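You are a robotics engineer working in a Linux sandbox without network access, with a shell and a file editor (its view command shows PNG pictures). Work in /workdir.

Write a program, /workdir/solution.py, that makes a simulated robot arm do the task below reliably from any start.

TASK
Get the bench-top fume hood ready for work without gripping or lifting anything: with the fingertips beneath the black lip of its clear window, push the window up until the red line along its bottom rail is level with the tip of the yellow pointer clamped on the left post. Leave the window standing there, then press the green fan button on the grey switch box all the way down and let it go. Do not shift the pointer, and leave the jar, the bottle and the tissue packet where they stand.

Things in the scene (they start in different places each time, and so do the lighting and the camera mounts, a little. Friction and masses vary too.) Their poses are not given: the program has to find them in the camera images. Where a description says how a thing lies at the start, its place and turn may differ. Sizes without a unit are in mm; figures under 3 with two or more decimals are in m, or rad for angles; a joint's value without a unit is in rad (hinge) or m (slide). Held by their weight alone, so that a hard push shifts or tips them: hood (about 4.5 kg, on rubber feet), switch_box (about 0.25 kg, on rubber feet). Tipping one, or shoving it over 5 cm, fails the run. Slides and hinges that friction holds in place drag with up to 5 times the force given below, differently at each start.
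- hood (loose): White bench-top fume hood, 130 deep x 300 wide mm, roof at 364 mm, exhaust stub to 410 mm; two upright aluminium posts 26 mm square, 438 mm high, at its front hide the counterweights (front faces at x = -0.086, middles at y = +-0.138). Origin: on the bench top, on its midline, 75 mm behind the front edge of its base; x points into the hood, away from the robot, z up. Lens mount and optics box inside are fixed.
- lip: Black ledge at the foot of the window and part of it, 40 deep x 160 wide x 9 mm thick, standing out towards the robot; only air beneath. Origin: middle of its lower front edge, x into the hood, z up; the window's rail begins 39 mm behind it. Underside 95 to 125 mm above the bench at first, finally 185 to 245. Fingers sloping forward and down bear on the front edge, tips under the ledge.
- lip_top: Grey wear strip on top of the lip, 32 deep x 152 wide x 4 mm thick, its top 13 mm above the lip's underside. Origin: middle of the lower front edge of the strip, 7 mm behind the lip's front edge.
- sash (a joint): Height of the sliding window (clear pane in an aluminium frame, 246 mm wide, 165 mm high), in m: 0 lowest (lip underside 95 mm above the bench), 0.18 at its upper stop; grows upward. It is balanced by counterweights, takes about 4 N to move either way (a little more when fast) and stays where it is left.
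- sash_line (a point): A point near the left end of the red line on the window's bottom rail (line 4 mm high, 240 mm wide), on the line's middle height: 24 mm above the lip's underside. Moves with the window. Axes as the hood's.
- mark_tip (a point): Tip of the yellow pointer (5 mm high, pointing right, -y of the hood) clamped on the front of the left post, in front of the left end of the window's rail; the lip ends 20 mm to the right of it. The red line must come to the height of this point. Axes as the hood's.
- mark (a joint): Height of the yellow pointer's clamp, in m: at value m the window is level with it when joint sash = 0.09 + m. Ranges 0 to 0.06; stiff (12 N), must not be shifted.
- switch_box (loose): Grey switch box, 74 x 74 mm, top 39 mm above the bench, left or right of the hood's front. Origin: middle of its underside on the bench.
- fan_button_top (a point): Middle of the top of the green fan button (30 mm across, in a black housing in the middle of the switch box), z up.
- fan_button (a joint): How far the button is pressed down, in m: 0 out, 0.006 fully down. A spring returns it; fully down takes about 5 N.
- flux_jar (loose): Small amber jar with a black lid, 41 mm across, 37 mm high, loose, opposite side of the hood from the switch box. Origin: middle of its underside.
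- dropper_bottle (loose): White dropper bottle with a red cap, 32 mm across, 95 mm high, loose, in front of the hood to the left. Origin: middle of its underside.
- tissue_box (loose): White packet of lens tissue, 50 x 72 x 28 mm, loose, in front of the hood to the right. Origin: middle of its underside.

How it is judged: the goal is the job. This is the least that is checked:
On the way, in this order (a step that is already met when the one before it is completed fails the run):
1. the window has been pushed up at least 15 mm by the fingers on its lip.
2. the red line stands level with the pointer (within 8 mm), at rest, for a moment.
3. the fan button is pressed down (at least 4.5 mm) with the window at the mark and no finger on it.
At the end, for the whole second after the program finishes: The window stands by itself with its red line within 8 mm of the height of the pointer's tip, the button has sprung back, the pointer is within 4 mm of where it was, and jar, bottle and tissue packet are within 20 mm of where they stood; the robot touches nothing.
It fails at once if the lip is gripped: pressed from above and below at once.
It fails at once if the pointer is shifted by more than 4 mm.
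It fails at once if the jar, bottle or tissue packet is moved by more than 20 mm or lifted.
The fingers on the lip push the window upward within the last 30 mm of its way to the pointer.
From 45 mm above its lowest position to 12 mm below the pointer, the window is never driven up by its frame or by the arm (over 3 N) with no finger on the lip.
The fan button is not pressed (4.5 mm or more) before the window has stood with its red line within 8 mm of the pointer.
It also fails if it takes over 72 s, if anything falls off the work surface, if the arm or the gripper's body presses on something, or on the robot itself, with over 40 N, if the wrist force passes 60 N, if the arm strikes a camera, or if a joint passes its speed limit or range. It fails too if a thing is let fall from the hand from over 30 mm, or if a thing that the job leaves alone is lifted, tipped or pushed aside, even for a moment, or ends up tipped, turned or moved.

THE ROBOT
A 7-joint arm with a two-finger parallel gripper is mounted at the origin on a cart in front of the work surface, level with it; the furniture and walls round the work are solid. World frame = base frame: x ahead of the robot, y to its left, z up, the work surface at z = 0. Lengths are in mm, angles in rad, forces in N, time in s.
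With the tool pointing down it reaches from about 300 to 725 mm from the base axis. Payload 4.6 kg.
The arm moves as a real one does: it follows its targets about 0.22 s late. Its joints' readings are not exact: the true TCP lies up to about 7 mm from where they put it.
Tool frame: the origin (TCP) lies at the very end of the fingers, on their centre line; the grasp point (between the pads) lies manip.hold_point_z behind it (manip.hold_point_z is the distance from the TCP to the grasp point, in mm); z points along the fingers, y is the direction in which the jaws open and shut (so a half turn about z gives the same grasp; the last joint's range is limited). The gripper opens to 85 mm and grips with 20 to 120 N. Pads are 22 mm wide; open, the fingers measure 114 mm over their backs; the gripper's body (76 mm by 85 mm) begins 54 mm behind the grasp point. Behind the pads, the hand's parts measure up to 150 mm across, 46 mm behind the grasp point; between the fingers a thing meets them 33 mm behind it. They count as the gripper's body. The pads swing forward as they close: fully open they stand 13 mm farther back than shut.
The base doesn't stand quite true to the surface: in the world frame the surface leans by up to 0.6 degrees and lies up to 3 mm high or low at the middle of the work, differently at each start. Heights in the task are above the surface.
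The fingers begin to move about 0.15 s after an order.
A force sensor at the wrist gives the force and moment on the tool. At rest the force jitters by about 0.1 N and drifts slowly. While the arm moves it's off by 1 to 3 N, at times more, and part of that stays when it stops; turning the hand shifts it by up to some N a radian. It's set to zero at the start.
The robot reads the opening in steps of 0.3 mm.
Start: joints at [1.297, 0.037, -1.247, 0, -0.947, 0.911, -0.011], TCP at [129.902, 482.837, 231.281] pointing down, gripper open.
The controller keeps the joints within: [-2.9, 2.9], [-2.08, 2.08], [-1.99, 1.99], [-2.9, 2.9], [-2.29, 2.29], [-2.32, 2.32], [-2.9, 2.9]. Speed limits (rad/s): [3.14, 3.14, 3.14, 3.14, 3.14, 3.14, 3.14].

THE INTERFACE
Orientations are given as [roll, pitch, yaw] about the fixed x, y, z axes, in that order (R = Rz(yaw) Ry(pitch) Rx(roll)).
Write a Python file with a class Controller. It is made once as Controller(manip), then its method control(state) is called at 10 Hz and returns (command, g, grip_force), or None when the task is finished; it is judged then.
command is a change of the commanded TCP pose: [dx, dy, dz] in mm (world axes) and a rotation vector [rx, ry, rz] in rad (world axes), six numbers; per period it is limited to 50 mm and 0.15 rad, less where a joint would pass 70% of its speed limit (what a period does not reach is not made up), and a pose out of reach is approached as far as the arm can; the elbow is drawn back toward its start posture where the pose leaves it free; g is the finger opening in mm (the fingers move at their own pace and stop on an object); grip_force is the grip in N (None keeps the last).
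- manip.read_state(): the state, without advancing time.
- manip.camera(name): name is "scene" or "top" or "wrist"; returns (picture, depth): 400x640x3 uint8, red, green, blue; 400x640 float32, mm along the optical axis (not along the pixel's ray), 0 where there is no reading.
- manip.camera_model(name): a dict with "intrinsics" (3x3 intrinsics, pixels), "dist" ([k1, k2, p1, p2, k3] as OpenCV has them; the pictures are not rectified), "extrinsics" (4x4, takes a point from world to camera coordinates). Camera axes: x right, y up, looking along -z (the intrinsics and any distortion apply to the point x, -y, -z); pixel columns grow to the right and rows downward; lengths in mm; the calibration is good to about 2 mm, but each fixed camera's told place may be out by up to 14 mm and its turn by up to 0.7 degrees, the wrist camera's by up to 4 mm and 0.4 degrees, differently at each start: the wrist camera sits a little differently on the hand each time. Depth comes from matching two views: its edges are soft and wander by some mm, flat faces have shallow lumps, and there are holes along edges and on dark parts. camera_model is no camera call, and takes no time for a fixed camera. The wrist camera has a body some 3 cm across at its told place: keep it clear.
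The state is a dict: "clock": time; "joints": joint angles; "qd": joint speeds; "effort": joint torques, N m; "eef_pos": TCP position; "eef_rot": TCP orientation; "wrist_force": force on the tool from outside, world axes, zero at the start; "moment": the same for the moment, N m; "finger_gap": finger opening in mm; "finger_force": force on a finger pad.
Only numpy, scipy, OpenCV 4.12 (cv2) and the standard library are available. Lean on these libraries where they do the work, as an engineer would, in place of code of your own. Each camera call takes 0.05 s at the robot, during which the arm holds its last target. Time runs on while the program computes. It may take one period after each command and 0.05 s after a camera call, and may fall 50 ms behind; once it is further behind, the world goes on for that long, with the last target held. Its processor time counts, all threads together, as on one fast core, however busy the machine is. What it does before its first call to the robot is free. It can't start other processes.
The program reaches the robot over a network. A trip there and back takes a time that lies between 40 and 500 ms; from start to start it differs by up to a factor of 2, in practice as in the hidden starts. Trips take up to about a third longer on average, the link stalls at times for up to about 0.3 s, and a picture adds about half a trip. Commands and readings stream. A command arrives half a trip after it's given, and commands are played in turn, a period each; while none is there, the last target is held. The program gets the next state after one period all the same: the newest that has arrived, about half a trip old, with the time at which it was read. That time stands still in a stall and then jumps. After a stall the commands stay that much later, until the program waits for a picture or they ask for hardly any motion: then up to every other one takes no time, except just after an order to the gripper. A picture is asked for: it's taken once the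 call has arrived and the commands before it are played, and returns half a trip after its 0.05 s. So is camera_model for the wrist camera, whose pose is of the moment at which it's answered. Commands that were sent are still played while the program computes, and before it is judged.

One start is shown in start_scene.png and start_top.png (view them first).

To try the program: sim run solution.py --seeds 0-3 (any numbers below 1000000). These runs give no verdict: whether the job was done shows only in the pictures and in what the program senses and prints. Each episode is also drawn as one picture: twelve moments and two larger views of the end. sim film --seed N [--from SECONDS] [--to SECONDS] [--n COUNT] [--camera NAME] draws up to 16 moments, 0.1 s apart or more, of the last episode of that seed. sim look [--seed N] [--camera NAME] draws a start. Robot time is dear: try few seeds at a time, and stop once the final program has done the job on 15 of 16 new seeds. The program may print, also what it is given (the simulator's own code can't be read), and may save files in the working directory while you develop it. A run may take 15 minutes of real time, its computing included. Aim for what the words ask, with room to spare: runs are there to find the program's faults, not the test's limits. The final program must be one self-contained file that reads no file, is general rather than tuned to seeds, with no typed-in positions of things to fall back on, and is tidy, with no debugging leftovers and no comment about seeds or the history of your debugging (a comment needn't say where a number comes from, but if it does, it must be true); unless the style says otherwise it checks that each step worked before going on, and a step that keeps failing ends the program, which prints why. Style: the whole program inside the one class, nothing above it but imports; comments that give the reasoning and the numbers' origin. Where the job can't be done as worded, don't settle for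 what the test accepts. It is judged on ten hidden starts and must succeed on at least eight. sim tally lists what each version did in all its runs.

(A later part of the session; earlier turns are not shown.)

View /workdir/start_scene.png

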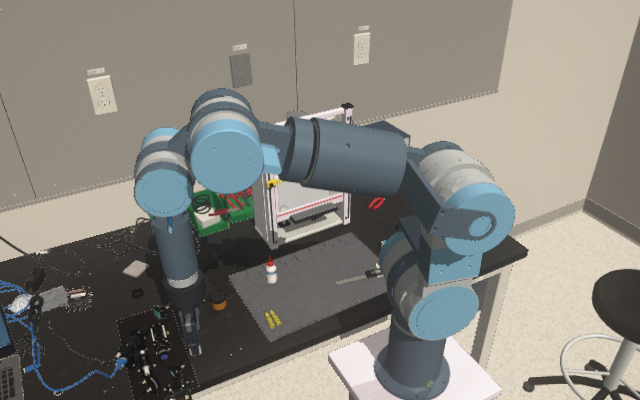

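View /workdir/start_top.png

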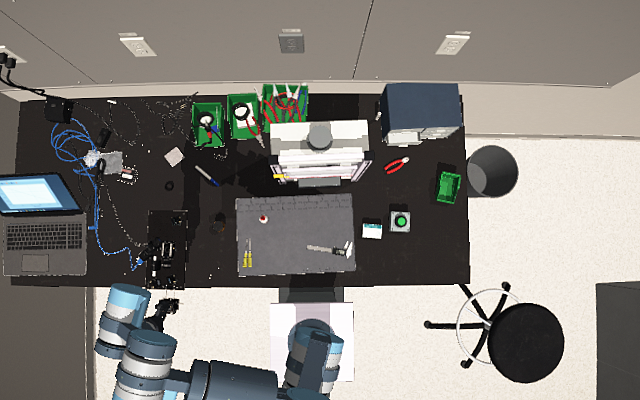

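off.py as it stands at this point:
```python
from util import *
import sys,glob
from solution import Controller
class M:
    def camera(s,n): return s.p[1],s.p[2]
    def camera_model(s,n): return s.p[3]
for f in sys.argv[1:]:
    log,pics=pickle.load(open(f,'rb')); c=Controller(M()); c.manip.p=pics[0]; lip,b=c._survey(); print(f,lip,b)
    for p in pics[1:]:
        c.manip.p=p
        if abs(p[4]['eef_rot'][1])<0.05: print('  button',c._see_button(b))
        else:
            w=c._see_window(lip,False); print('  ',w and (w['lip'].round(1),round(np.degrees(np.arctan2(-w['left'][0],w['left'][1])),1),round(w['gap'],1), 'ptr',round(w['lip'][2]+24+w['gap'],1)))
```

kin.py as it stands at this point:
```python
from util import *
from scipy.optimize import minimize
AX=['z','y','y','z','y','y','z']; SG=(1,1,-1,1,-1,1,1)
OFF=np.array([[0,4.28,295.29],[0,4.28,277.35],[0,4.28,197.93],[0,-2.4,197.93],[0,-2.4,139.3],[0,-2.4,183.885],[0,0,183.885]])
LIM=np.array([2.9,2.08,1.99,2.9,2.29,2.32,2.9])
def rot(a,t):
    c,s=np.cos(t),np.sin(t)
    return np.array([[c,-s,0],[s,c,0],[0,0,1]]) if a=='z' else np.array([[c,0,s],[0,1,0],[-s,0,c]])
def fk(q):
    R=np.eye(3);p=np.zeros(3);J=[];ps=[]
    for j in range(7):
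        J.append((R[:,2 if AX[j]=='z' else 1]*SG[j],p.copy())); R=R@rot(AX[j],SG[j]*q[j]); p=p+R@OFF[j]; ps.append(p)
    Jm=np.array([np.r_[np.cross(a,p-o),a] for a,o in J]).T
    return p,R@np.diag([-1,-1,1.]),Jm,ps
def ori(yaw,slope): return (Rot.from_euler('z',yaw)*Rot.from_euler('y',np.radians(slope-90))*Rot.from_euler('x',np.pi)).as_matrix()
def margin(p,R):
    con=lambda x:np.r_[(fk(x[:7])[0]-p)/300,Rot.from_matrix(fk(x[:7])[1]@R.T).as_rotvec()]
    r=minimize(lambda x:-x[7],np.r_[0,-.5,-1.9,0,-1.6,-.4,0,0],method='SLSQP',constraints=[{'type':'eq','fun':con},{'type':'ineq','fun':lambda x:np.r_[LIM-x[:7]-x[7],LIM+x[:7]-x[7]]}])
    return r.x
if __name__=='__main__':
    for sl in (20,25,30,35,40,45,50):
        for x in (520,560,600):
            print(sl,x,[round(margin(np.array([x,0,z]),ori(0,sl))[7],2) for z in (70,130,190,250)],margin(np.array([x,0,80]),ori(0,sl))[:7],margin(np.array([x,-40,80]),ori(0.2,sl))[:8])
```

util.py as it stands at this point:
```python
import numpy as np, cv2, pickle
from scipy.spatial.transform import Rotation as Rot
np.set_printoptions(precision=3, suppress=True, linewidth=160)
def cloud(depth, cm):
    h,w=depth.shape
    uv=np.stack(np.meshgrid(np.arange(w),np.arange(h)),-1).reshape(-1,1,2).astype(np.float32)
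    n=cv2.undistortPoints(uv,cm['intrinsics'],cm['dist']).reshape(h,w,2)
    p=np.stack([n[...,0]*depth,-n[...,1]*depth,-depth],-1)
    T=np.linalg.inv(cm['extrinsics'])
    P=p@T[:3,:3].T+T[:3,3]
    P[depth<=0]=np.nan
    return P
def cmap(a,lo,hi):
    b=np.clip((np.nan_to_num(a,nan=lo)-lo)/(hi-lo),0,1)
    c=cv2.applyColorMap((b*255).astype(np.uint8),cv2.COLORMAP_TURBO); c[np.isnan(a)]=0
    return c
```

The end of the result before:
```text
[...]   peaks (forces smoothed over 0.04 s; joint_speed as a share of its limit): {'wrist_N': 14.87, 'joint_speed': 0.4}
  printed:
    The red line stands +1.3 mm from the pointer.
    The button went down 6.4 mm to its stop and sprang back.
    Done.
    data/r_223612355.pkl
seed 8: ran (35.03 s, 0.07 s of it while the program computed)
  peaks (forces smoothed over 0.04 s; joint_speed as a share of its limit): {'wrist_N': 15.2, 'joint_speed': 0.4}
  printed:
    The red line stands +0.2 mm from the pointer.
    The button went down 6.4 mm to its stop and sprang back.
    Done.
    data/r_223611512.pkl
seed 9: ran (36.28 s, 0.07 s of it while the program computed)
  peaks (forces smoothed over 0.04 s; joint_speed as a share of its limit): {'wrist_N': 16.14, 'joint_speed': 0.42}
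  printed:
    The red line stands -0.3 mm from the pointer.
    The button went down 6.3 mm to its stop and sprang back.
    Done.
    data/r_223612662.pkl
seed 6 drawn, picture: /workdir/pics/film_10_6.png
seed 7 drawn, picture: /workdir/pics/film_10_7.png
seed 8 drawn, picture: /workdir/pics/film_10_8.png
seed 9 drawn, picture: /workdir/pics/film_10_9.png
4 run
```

```bash
cd /workdir; python3 off.py data/r_22361*; cat > audit.py <<'E'
from kin import *
import sys
ims=[]
for f in sys.argv[1:]:
    log,pics=pickle.load(open(f,'rb'))
    t=np.array([l['clock'] for l in log]); F=np.array([l['wrist_force'] for l in log]); P=np.array([l['eef_pos'] for l in log]); Q=np.array([l['joints'] for l in log]); C=np.array([l['pose'] for l in log])
    t1=pics[2][4]['clock']; k=np.where(t<t1)[0]; i0=k[np.argmin(P[k,2])]; i1=k[-1]
    z=F[i0-3:i0+3].mean(0); d=F[i0:i1]-z; a=C[i0,0]; fr=-(d[:,0]*np.cos(a)+d[:,1]*np.sin(a)); fz=-d[:,2]
    det=[]
    for q in Q[::3]:
        J=fk(q)[2].copy(); J[:3]/=1000; det.append(np.linalg.svd(J)[1][-1])
    ic=i0+np.argmax(fz>2)
    print(f,'drag %.1f max %.1f | thrust max %.1f min %.1f | rise before contact %.1f | slope %.0f | q5 %.2f q4 %.2f sv %.3f'%(np.median(fz[fz>2]),fz.max(),fr.max(),fr.min(),P[ic,2]-P[i0,2],np.degrees(C[i0,3]),Q[:,4].min(),np.abs(Q[:,3]).max(),min(det)))
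    print('    thrust',fr[::3].round(0))
    ims.append(np.hstack([pics[i][1][...,::-1] for i in (1,2,-3)]))
cv2.imwrite('v.png',np.vstack(ims[:4]))
E
python3 audit.py data/r_22361*
```

View /workdir/v.png

View /workdir/pics/film_10_7.png

```text
data/r_223611512.pkl [567.357  25.571 110.   ] [ 433.088 -389.156   60.   ]
   (array([571.2,  31.3, 127.2]), np.float64(6.6), np.float64(86.6), 'ptr', np.float64(237.8))
   (array([569.7,  32. , 202.2]), np.float64(6.7), np.float64(12.1), 'ptr', np.float64(238.3))
   (array([569.5,  32.8, 214.4]), np.float64(6.6), np.float64(0.3), 'ptr', np.float64(238.7))
   (array([570.4,  32.1, 214.5]), np.float64(6.7), np.float64(-0.2), 'ptr', np.float64(238.4))
  button [ 442.092 -384.678   65.24 ]
  button [ 441.086 -384.316   65.317]
data/r_223612355.pkl [559.362 105.846 110.   ] [ 428.518 -324.448   60.   ]
   (array([564.6, 105.1, 112.6]), np.float64(-6.0), np.float64(132.1), 'ptr', np.float64(268.7))
   (array([562.5, 115.1, 234.8]), np.float64(-6.0), np.float64(13.2), 'ptr', np.float64(272.0))
   (array([562.4, 114.9, 248. ]), np.float64(-6.0), np.float64(0.3), 'ptr', np.float64(272.3))
   (array([561.8, 105.1, 247.8]), np.float64(-6.0), np.float64(-1.3), 'ptr', np.float64(270.5))
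  button [ 426.326 -328.215   62.439]
  button [ 426.811 -327.304   62.53 ]
data/r_223612662.pkl [604.919 -32.406 110.   ] [ 460.013 -384.688   60.   ]
   (array([593.1, -37.8, 122.8]), np.float64(6.5), np.float64(122.7), 'ptr', np.float64(269.4))
   (array([591.5, -37.9, 235. ]), np.float64(6.6), np.float64(10.7), 'ptr', np.float64(269.6))
   (array([591.3, -35.8, 245.5]), np.float64(6.5), np.float64(0.2), 'ptr', np.float64(269.7))
   (array([591.7, -36.1, 246.1]), np.float64(6.6), np.float64(0.3), 'ptr', np.float64(270.3))
  button [ 451.939 -393.56    66.042]
  button [ 451.853 -393.834   66.114]
data/r_223612839.pkl [571.679 -61.305 110.   ] [ 419.247 -401.424   60.   ]
   (array([568.7, -57.3, 135.1]), np.float64(-2.5), np.float64(97.9), 'ptr', np.float64(257.0))
   (array([568.1, -57. , 221.5]), np.float64(-2.5), np.float64(11.2), 'ptr', np.float64(256.7))
   (array([568.1, -56.7, 232.7]), np.float64(-2.5), np.float64(-0.2), 'ptr', np.float64(256.6))
   (array([568.2, -55.9, 233.1]), np.float64(-2.4), np.float64(0.0), 'ptr', np.float64(257.1))
  button [ 421.695 -398.547   69.803]
  button [ 421.951 -398.681   69.909]
data/r_223611512.pkl drag 4.6 max 5.2 | thrust max 0.5 min -1.0 | rise before contact 14.8 | slope 42 | q5 -2.07 q4 0.00 sv 0.024
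    thrust [-0. -0.  0. -1. -0. -1. -0. -0. -1. -1. -1. -0. -1.]
data/r_223612355.pkl drag 4.5 max 5.2 | thrust max 0.8 min -0.5 | rise before contact 12.6 | slope 42 | q5 -2.03 q4 0.00 sv 0.022
    thrust [ 0.  0.  0.  0. -0.  0. -0.  1.  0.  0.  0. -0. -0. -0. -0.  0. -0. -0. -0.]
data/r_223612662.pkl drag 4.5 max 5.0 | thrust max 0.2 min -1.2 | rise before contact 11.9 | slope 41 | q5 -1.94 q4 0.00 sv 0.023
    thrust [-0. -0. -0. -1. -1. -1. -1. -1. -1. -1. -1. -1. -1. -1. -1. -1. -1.]
data/r_223612839.pkl drag 4.4 max 4.8 | thrust max 0.2 min -1.1 | rise before contact 13.5 | slope 42 | q5 -2.04 q4 0.00 sv 0.025
    thrust [ 0. -0. -0.  0. -1. -1. -1. -1. -0. -1. -0. -1. -1. -1. -1.]
```

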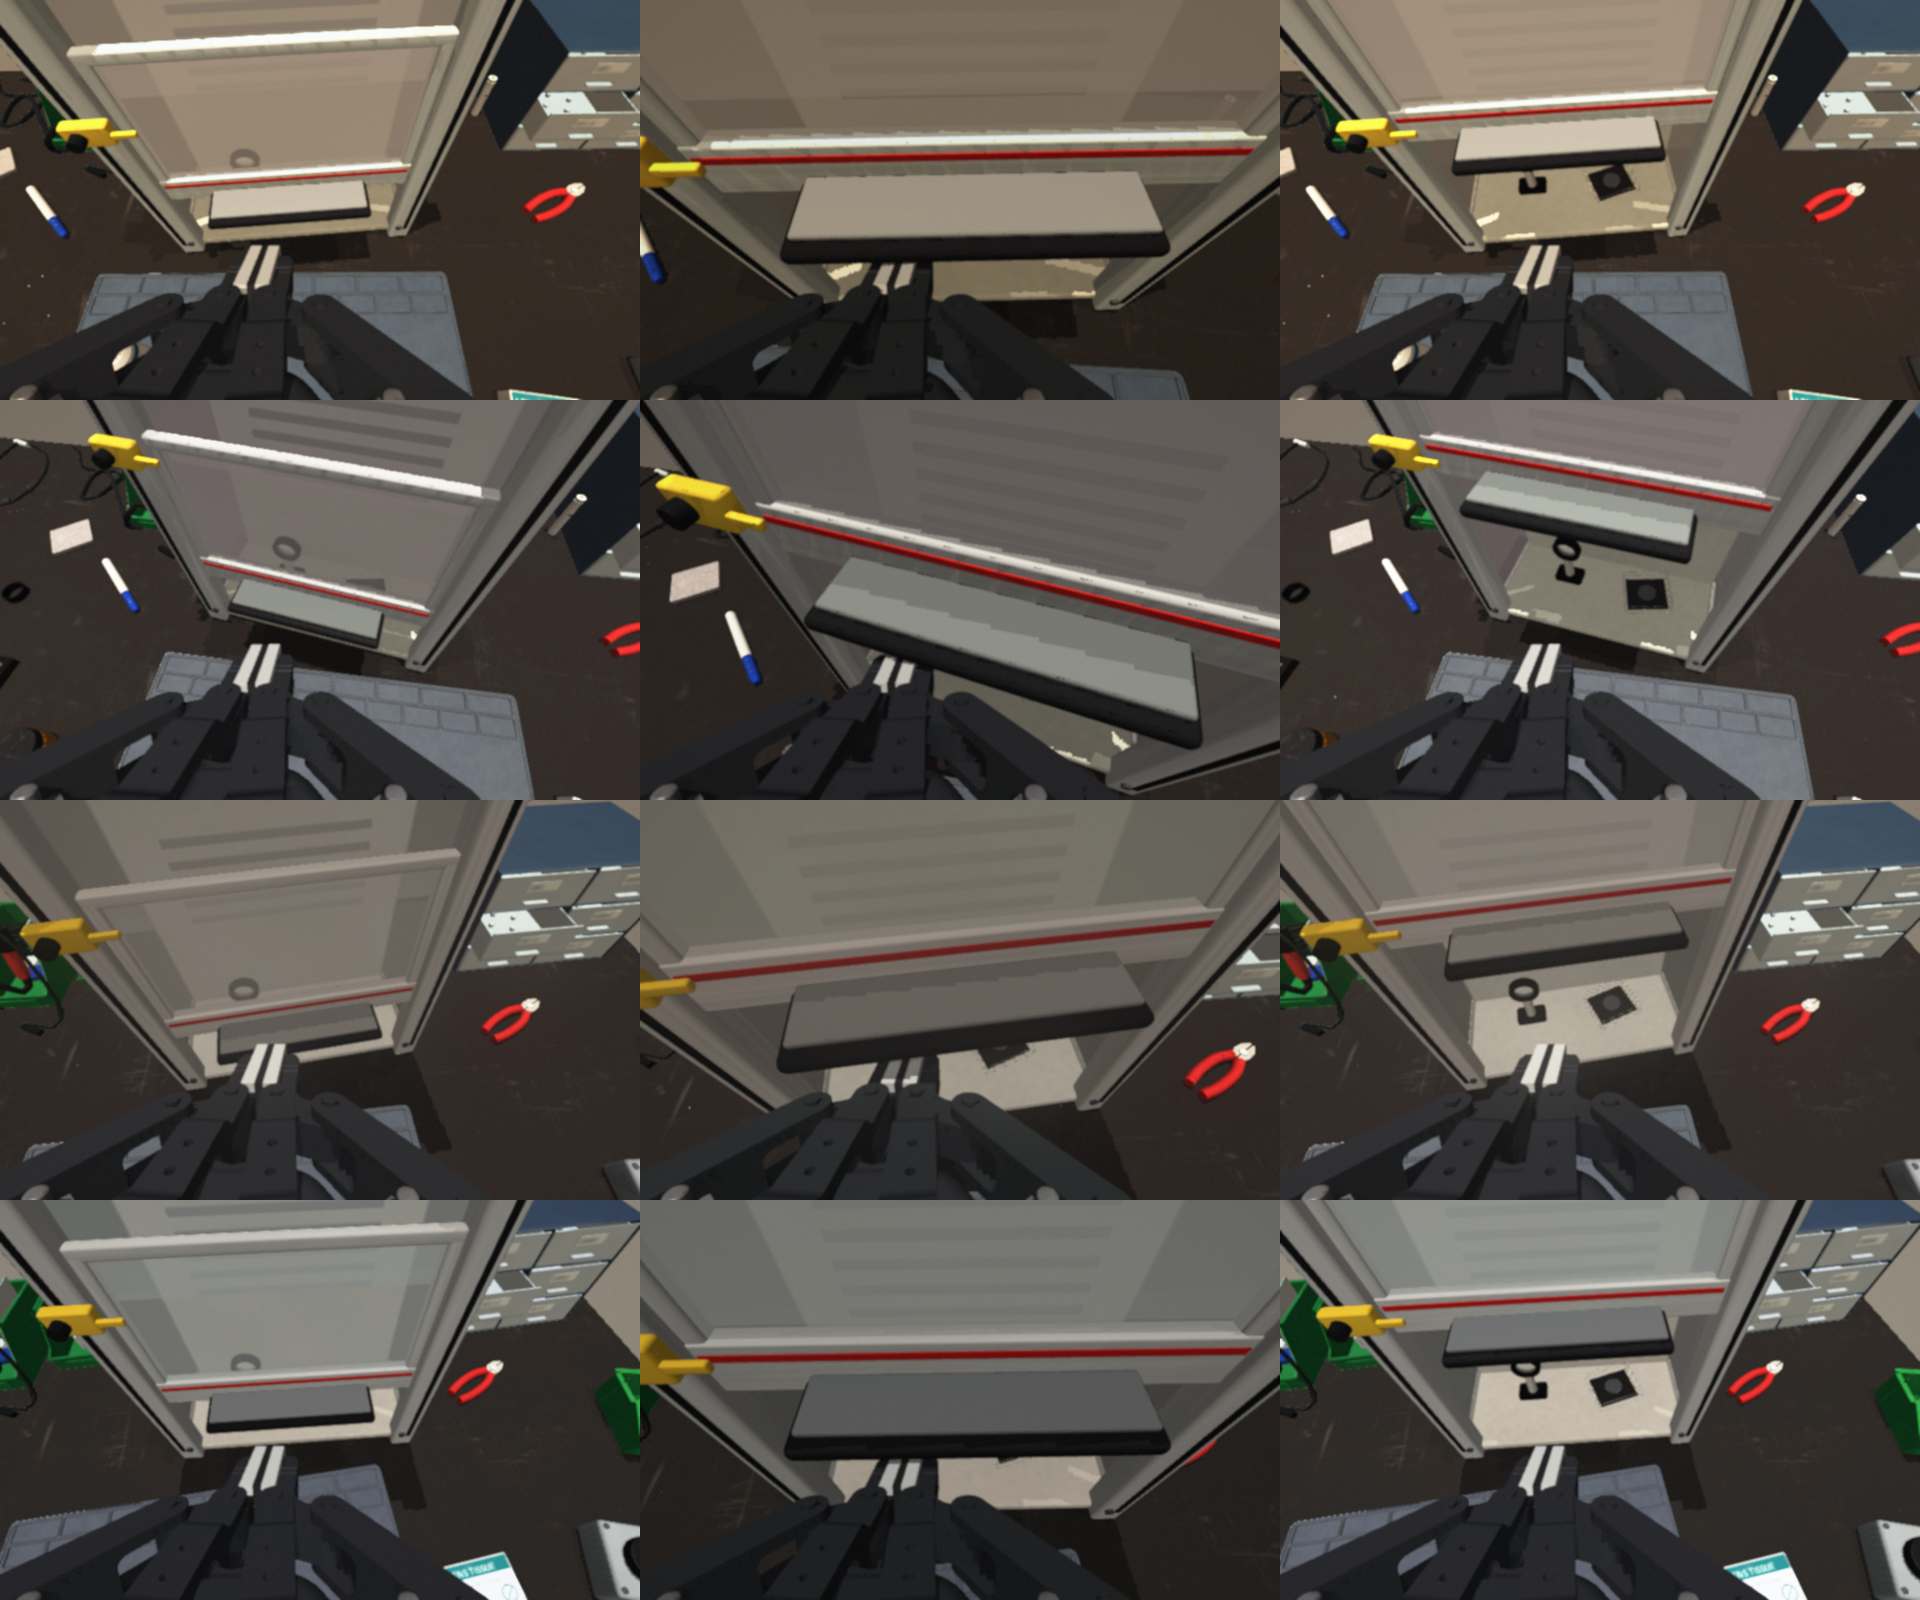

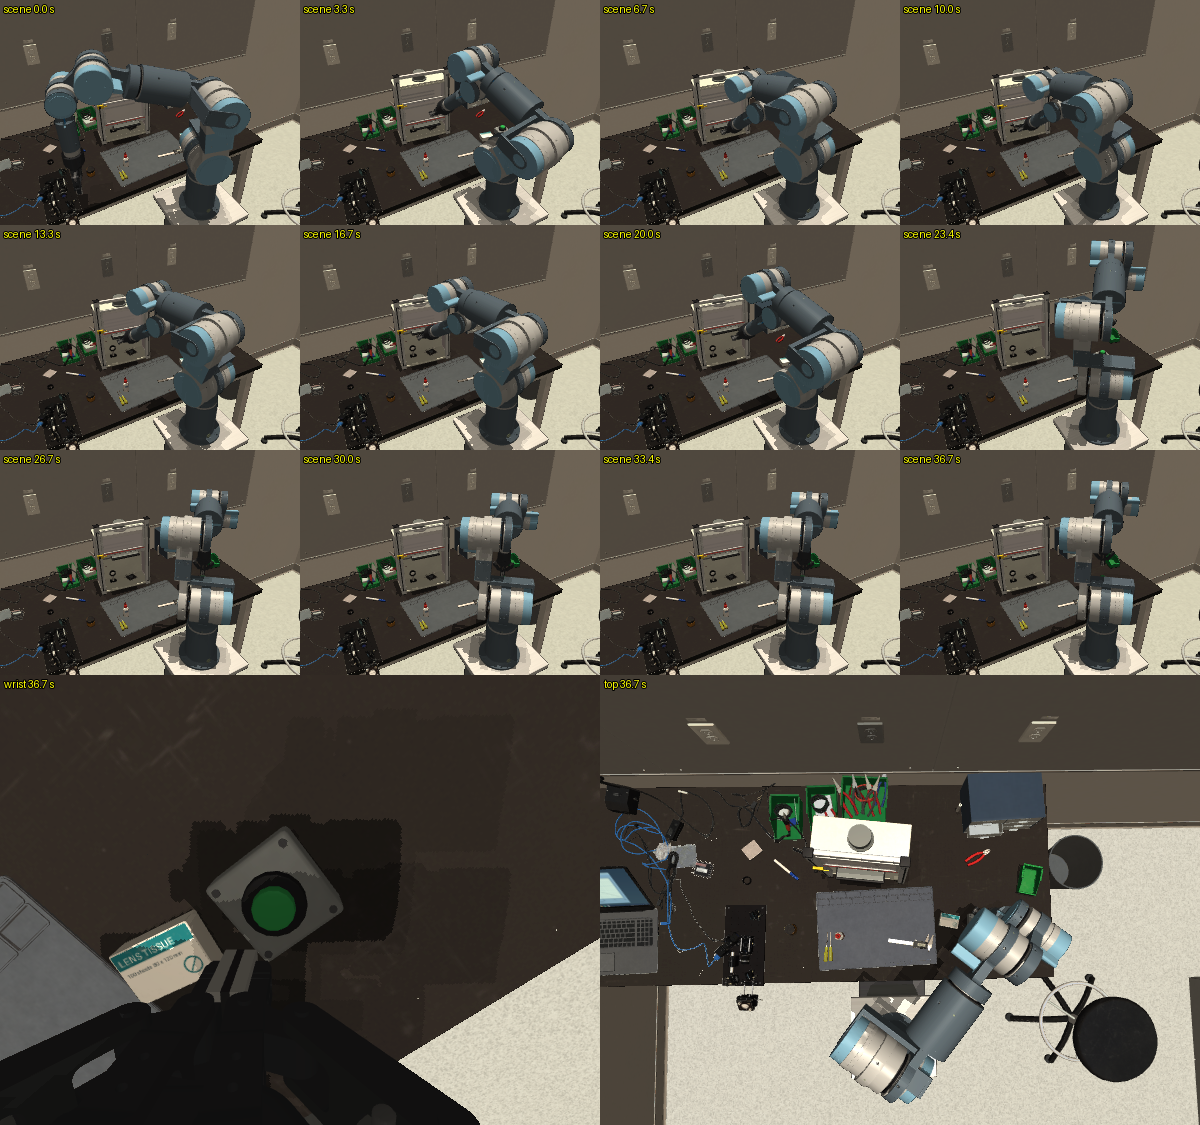

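```bash
cd /workdir; cat > a9.py <<'E'
from util import *
import sys
for f in sys.argv[1:]:
    log,pics=pickle.load(open(f,'rb'))
    for p in (pics[1],pics[2],pics[-3]):
        im=p[1].astype(float); P=cloud(p[2],p[3]); r,g,b=np.moveaxis(im,2,0); rest=np.maximum(g,b); hi=P[...,2]>105
        yel=(np.minimum(r,g)>1.6*b)&(np.minimum(r,g)>b+20)&(g>.55*r)&hi; m=(r>1.5*rest)&(r>rest+20)&hi
        oth=hi&~cv2.dilate((m|yel).astype(np.uint8),np.ones((7,7))).astype(bool)&(r>rest+20)
        print(f[-9:],'red n',m.sum(),'ratio',np.percentile((r/(rest+1e-9))[m],[50,90]).round(2),np.median(im[m],0),'yel',yel.sum(),np.median(im[yel],0),'r/g',np.percentile((r/(g+1e-9))[yel],99).round(2),'other',oth.sum() and np.percentile((r/(rest+1e-9))[oth],99.9).round(2))
E
python3 a9.py data/r_*
for s in $(seq 20 49); do sim look --seed $s --camera top; done | awk '{print $2}' > looks.txt
python3 -c "
import cv2,numpy as np
I=[cv2.imread(f.strip())[70:290,180:460] for f in open('looks.txt')]
cv2.imwrite('v.png',np.vstack([np.hstack(I[i:i+6]) for i in range(0,30,6)]))"
```

View /workdir/v.png

```text
11844.pkl red n 952 ratio [2.44 3.77] [140.  55.  51.] yel 2064 [149. 123.  32.] r/g 1.23 other 0
11844.pkl red n 4473 ratio [5.28 7.25] [91. 20. 18.] yel 366 [116.   94.5  30. ] r/g 1.25 other 0
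11844.pkl red n 4433 ratio [5.23 7.25] [92. 21. 18.] yel 1499 [107.  88.  22.] r/g 1.25 other 0
30392.pkl red n 833 ratio [2.26 2.98] [149.  66.  56.] yel 1717 [183. 143.  39.] r/g 1.31 other 0
30392.pkl red n 4281 ratio [3.42 5.73] [124.  36.  31.] yel 1659 [147. 113.  28.] r/g 1.44 other 0
30392.pkl red n 1904 ratio [2.8  3.72] [157.  56.  48.] yel 1730 [191. 150.  41.] r/g 1.31 other 0
30933.pkl red n 895 ratio [2.5  3.69] [123.  49.  46.] yel 1638 [141. 111.  29.] r/g 1.29 other 0
30933.pkl red n 4511 ratio [5.64 8.1 ] [85. 18. 17.] yel 3389 [116.  90.  23.] r/g 1.31 other 0
30933.pkl red n 2573 ratio [3.96 6.58] [113.  31.  29.] yel 1613 [151. 119.  32.] r/g 1.29 other 0
11512.pkl red n 867 ratio [2.47 3.56] [166.  65.  54.] yel 1484 [179.  139.5  41. ] r/g 1.39 other 1.21
11512.pkl red n 4747 ratio [5.59 8.5 ] [105.  23.  18.] yel 1831 [122.  88.  21.] r/g 1.43 other 0
11512.pkl red n 1682 ratio [3.16 6.33] [152.  51.  43.] yel 1485 [186. 144.  43.] r/g 1.39 other 1.44
12355.pkl red n 872 ratio [2.61 3.79] [148.  55.  51.] yel 1350 [139. 109.  30.] r/g 1.3 other 0
12355.pkl red n 4932 ratio [5.81 7.67] [96. 22. 20.] yel 3135 [122.  94.  26.] r/g 1.32 other 0
12355.pkl red n 2424 ratio [3.93 6.53] [124.  36.  33.] yel 1316 [148. 116.  33.] r/g 1.3 other 0
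12662.pkl red n 741 ratio [1.98 2.37] [109.  56.  51.] yel 2039 [127.  99.  33.] r/g 1.31 other 0
12662.pkl red n 4175 ratio [2.88 3.31] [99. 34. 31.] yel 1191 [120.  92.  30.] r/g 1.45 other 0
12662.pkl red n 2006 ratio [2.61 3.03] [110.  43.  39.] yel 2042 [135. 105.  35.] r/g 1.31 other 0
12839.pkl red n 905 ratio [2.46 3.7 ] [137.  55.  51.] yel 1659 [159. 124.  31.] r/g 1.31 other 0
12839.pkl red n 4553 ratio [5.71 8.  ] [106.  20.  17.] yel 2185 [128.  99.  23.] r/g 1.33 other 1.34
12839.pkl red n 1936 ratio [3.61 6.84] [132.  39.  36.] yel 1680 [166. 130.  33.] r/g 1.3 other 0
```

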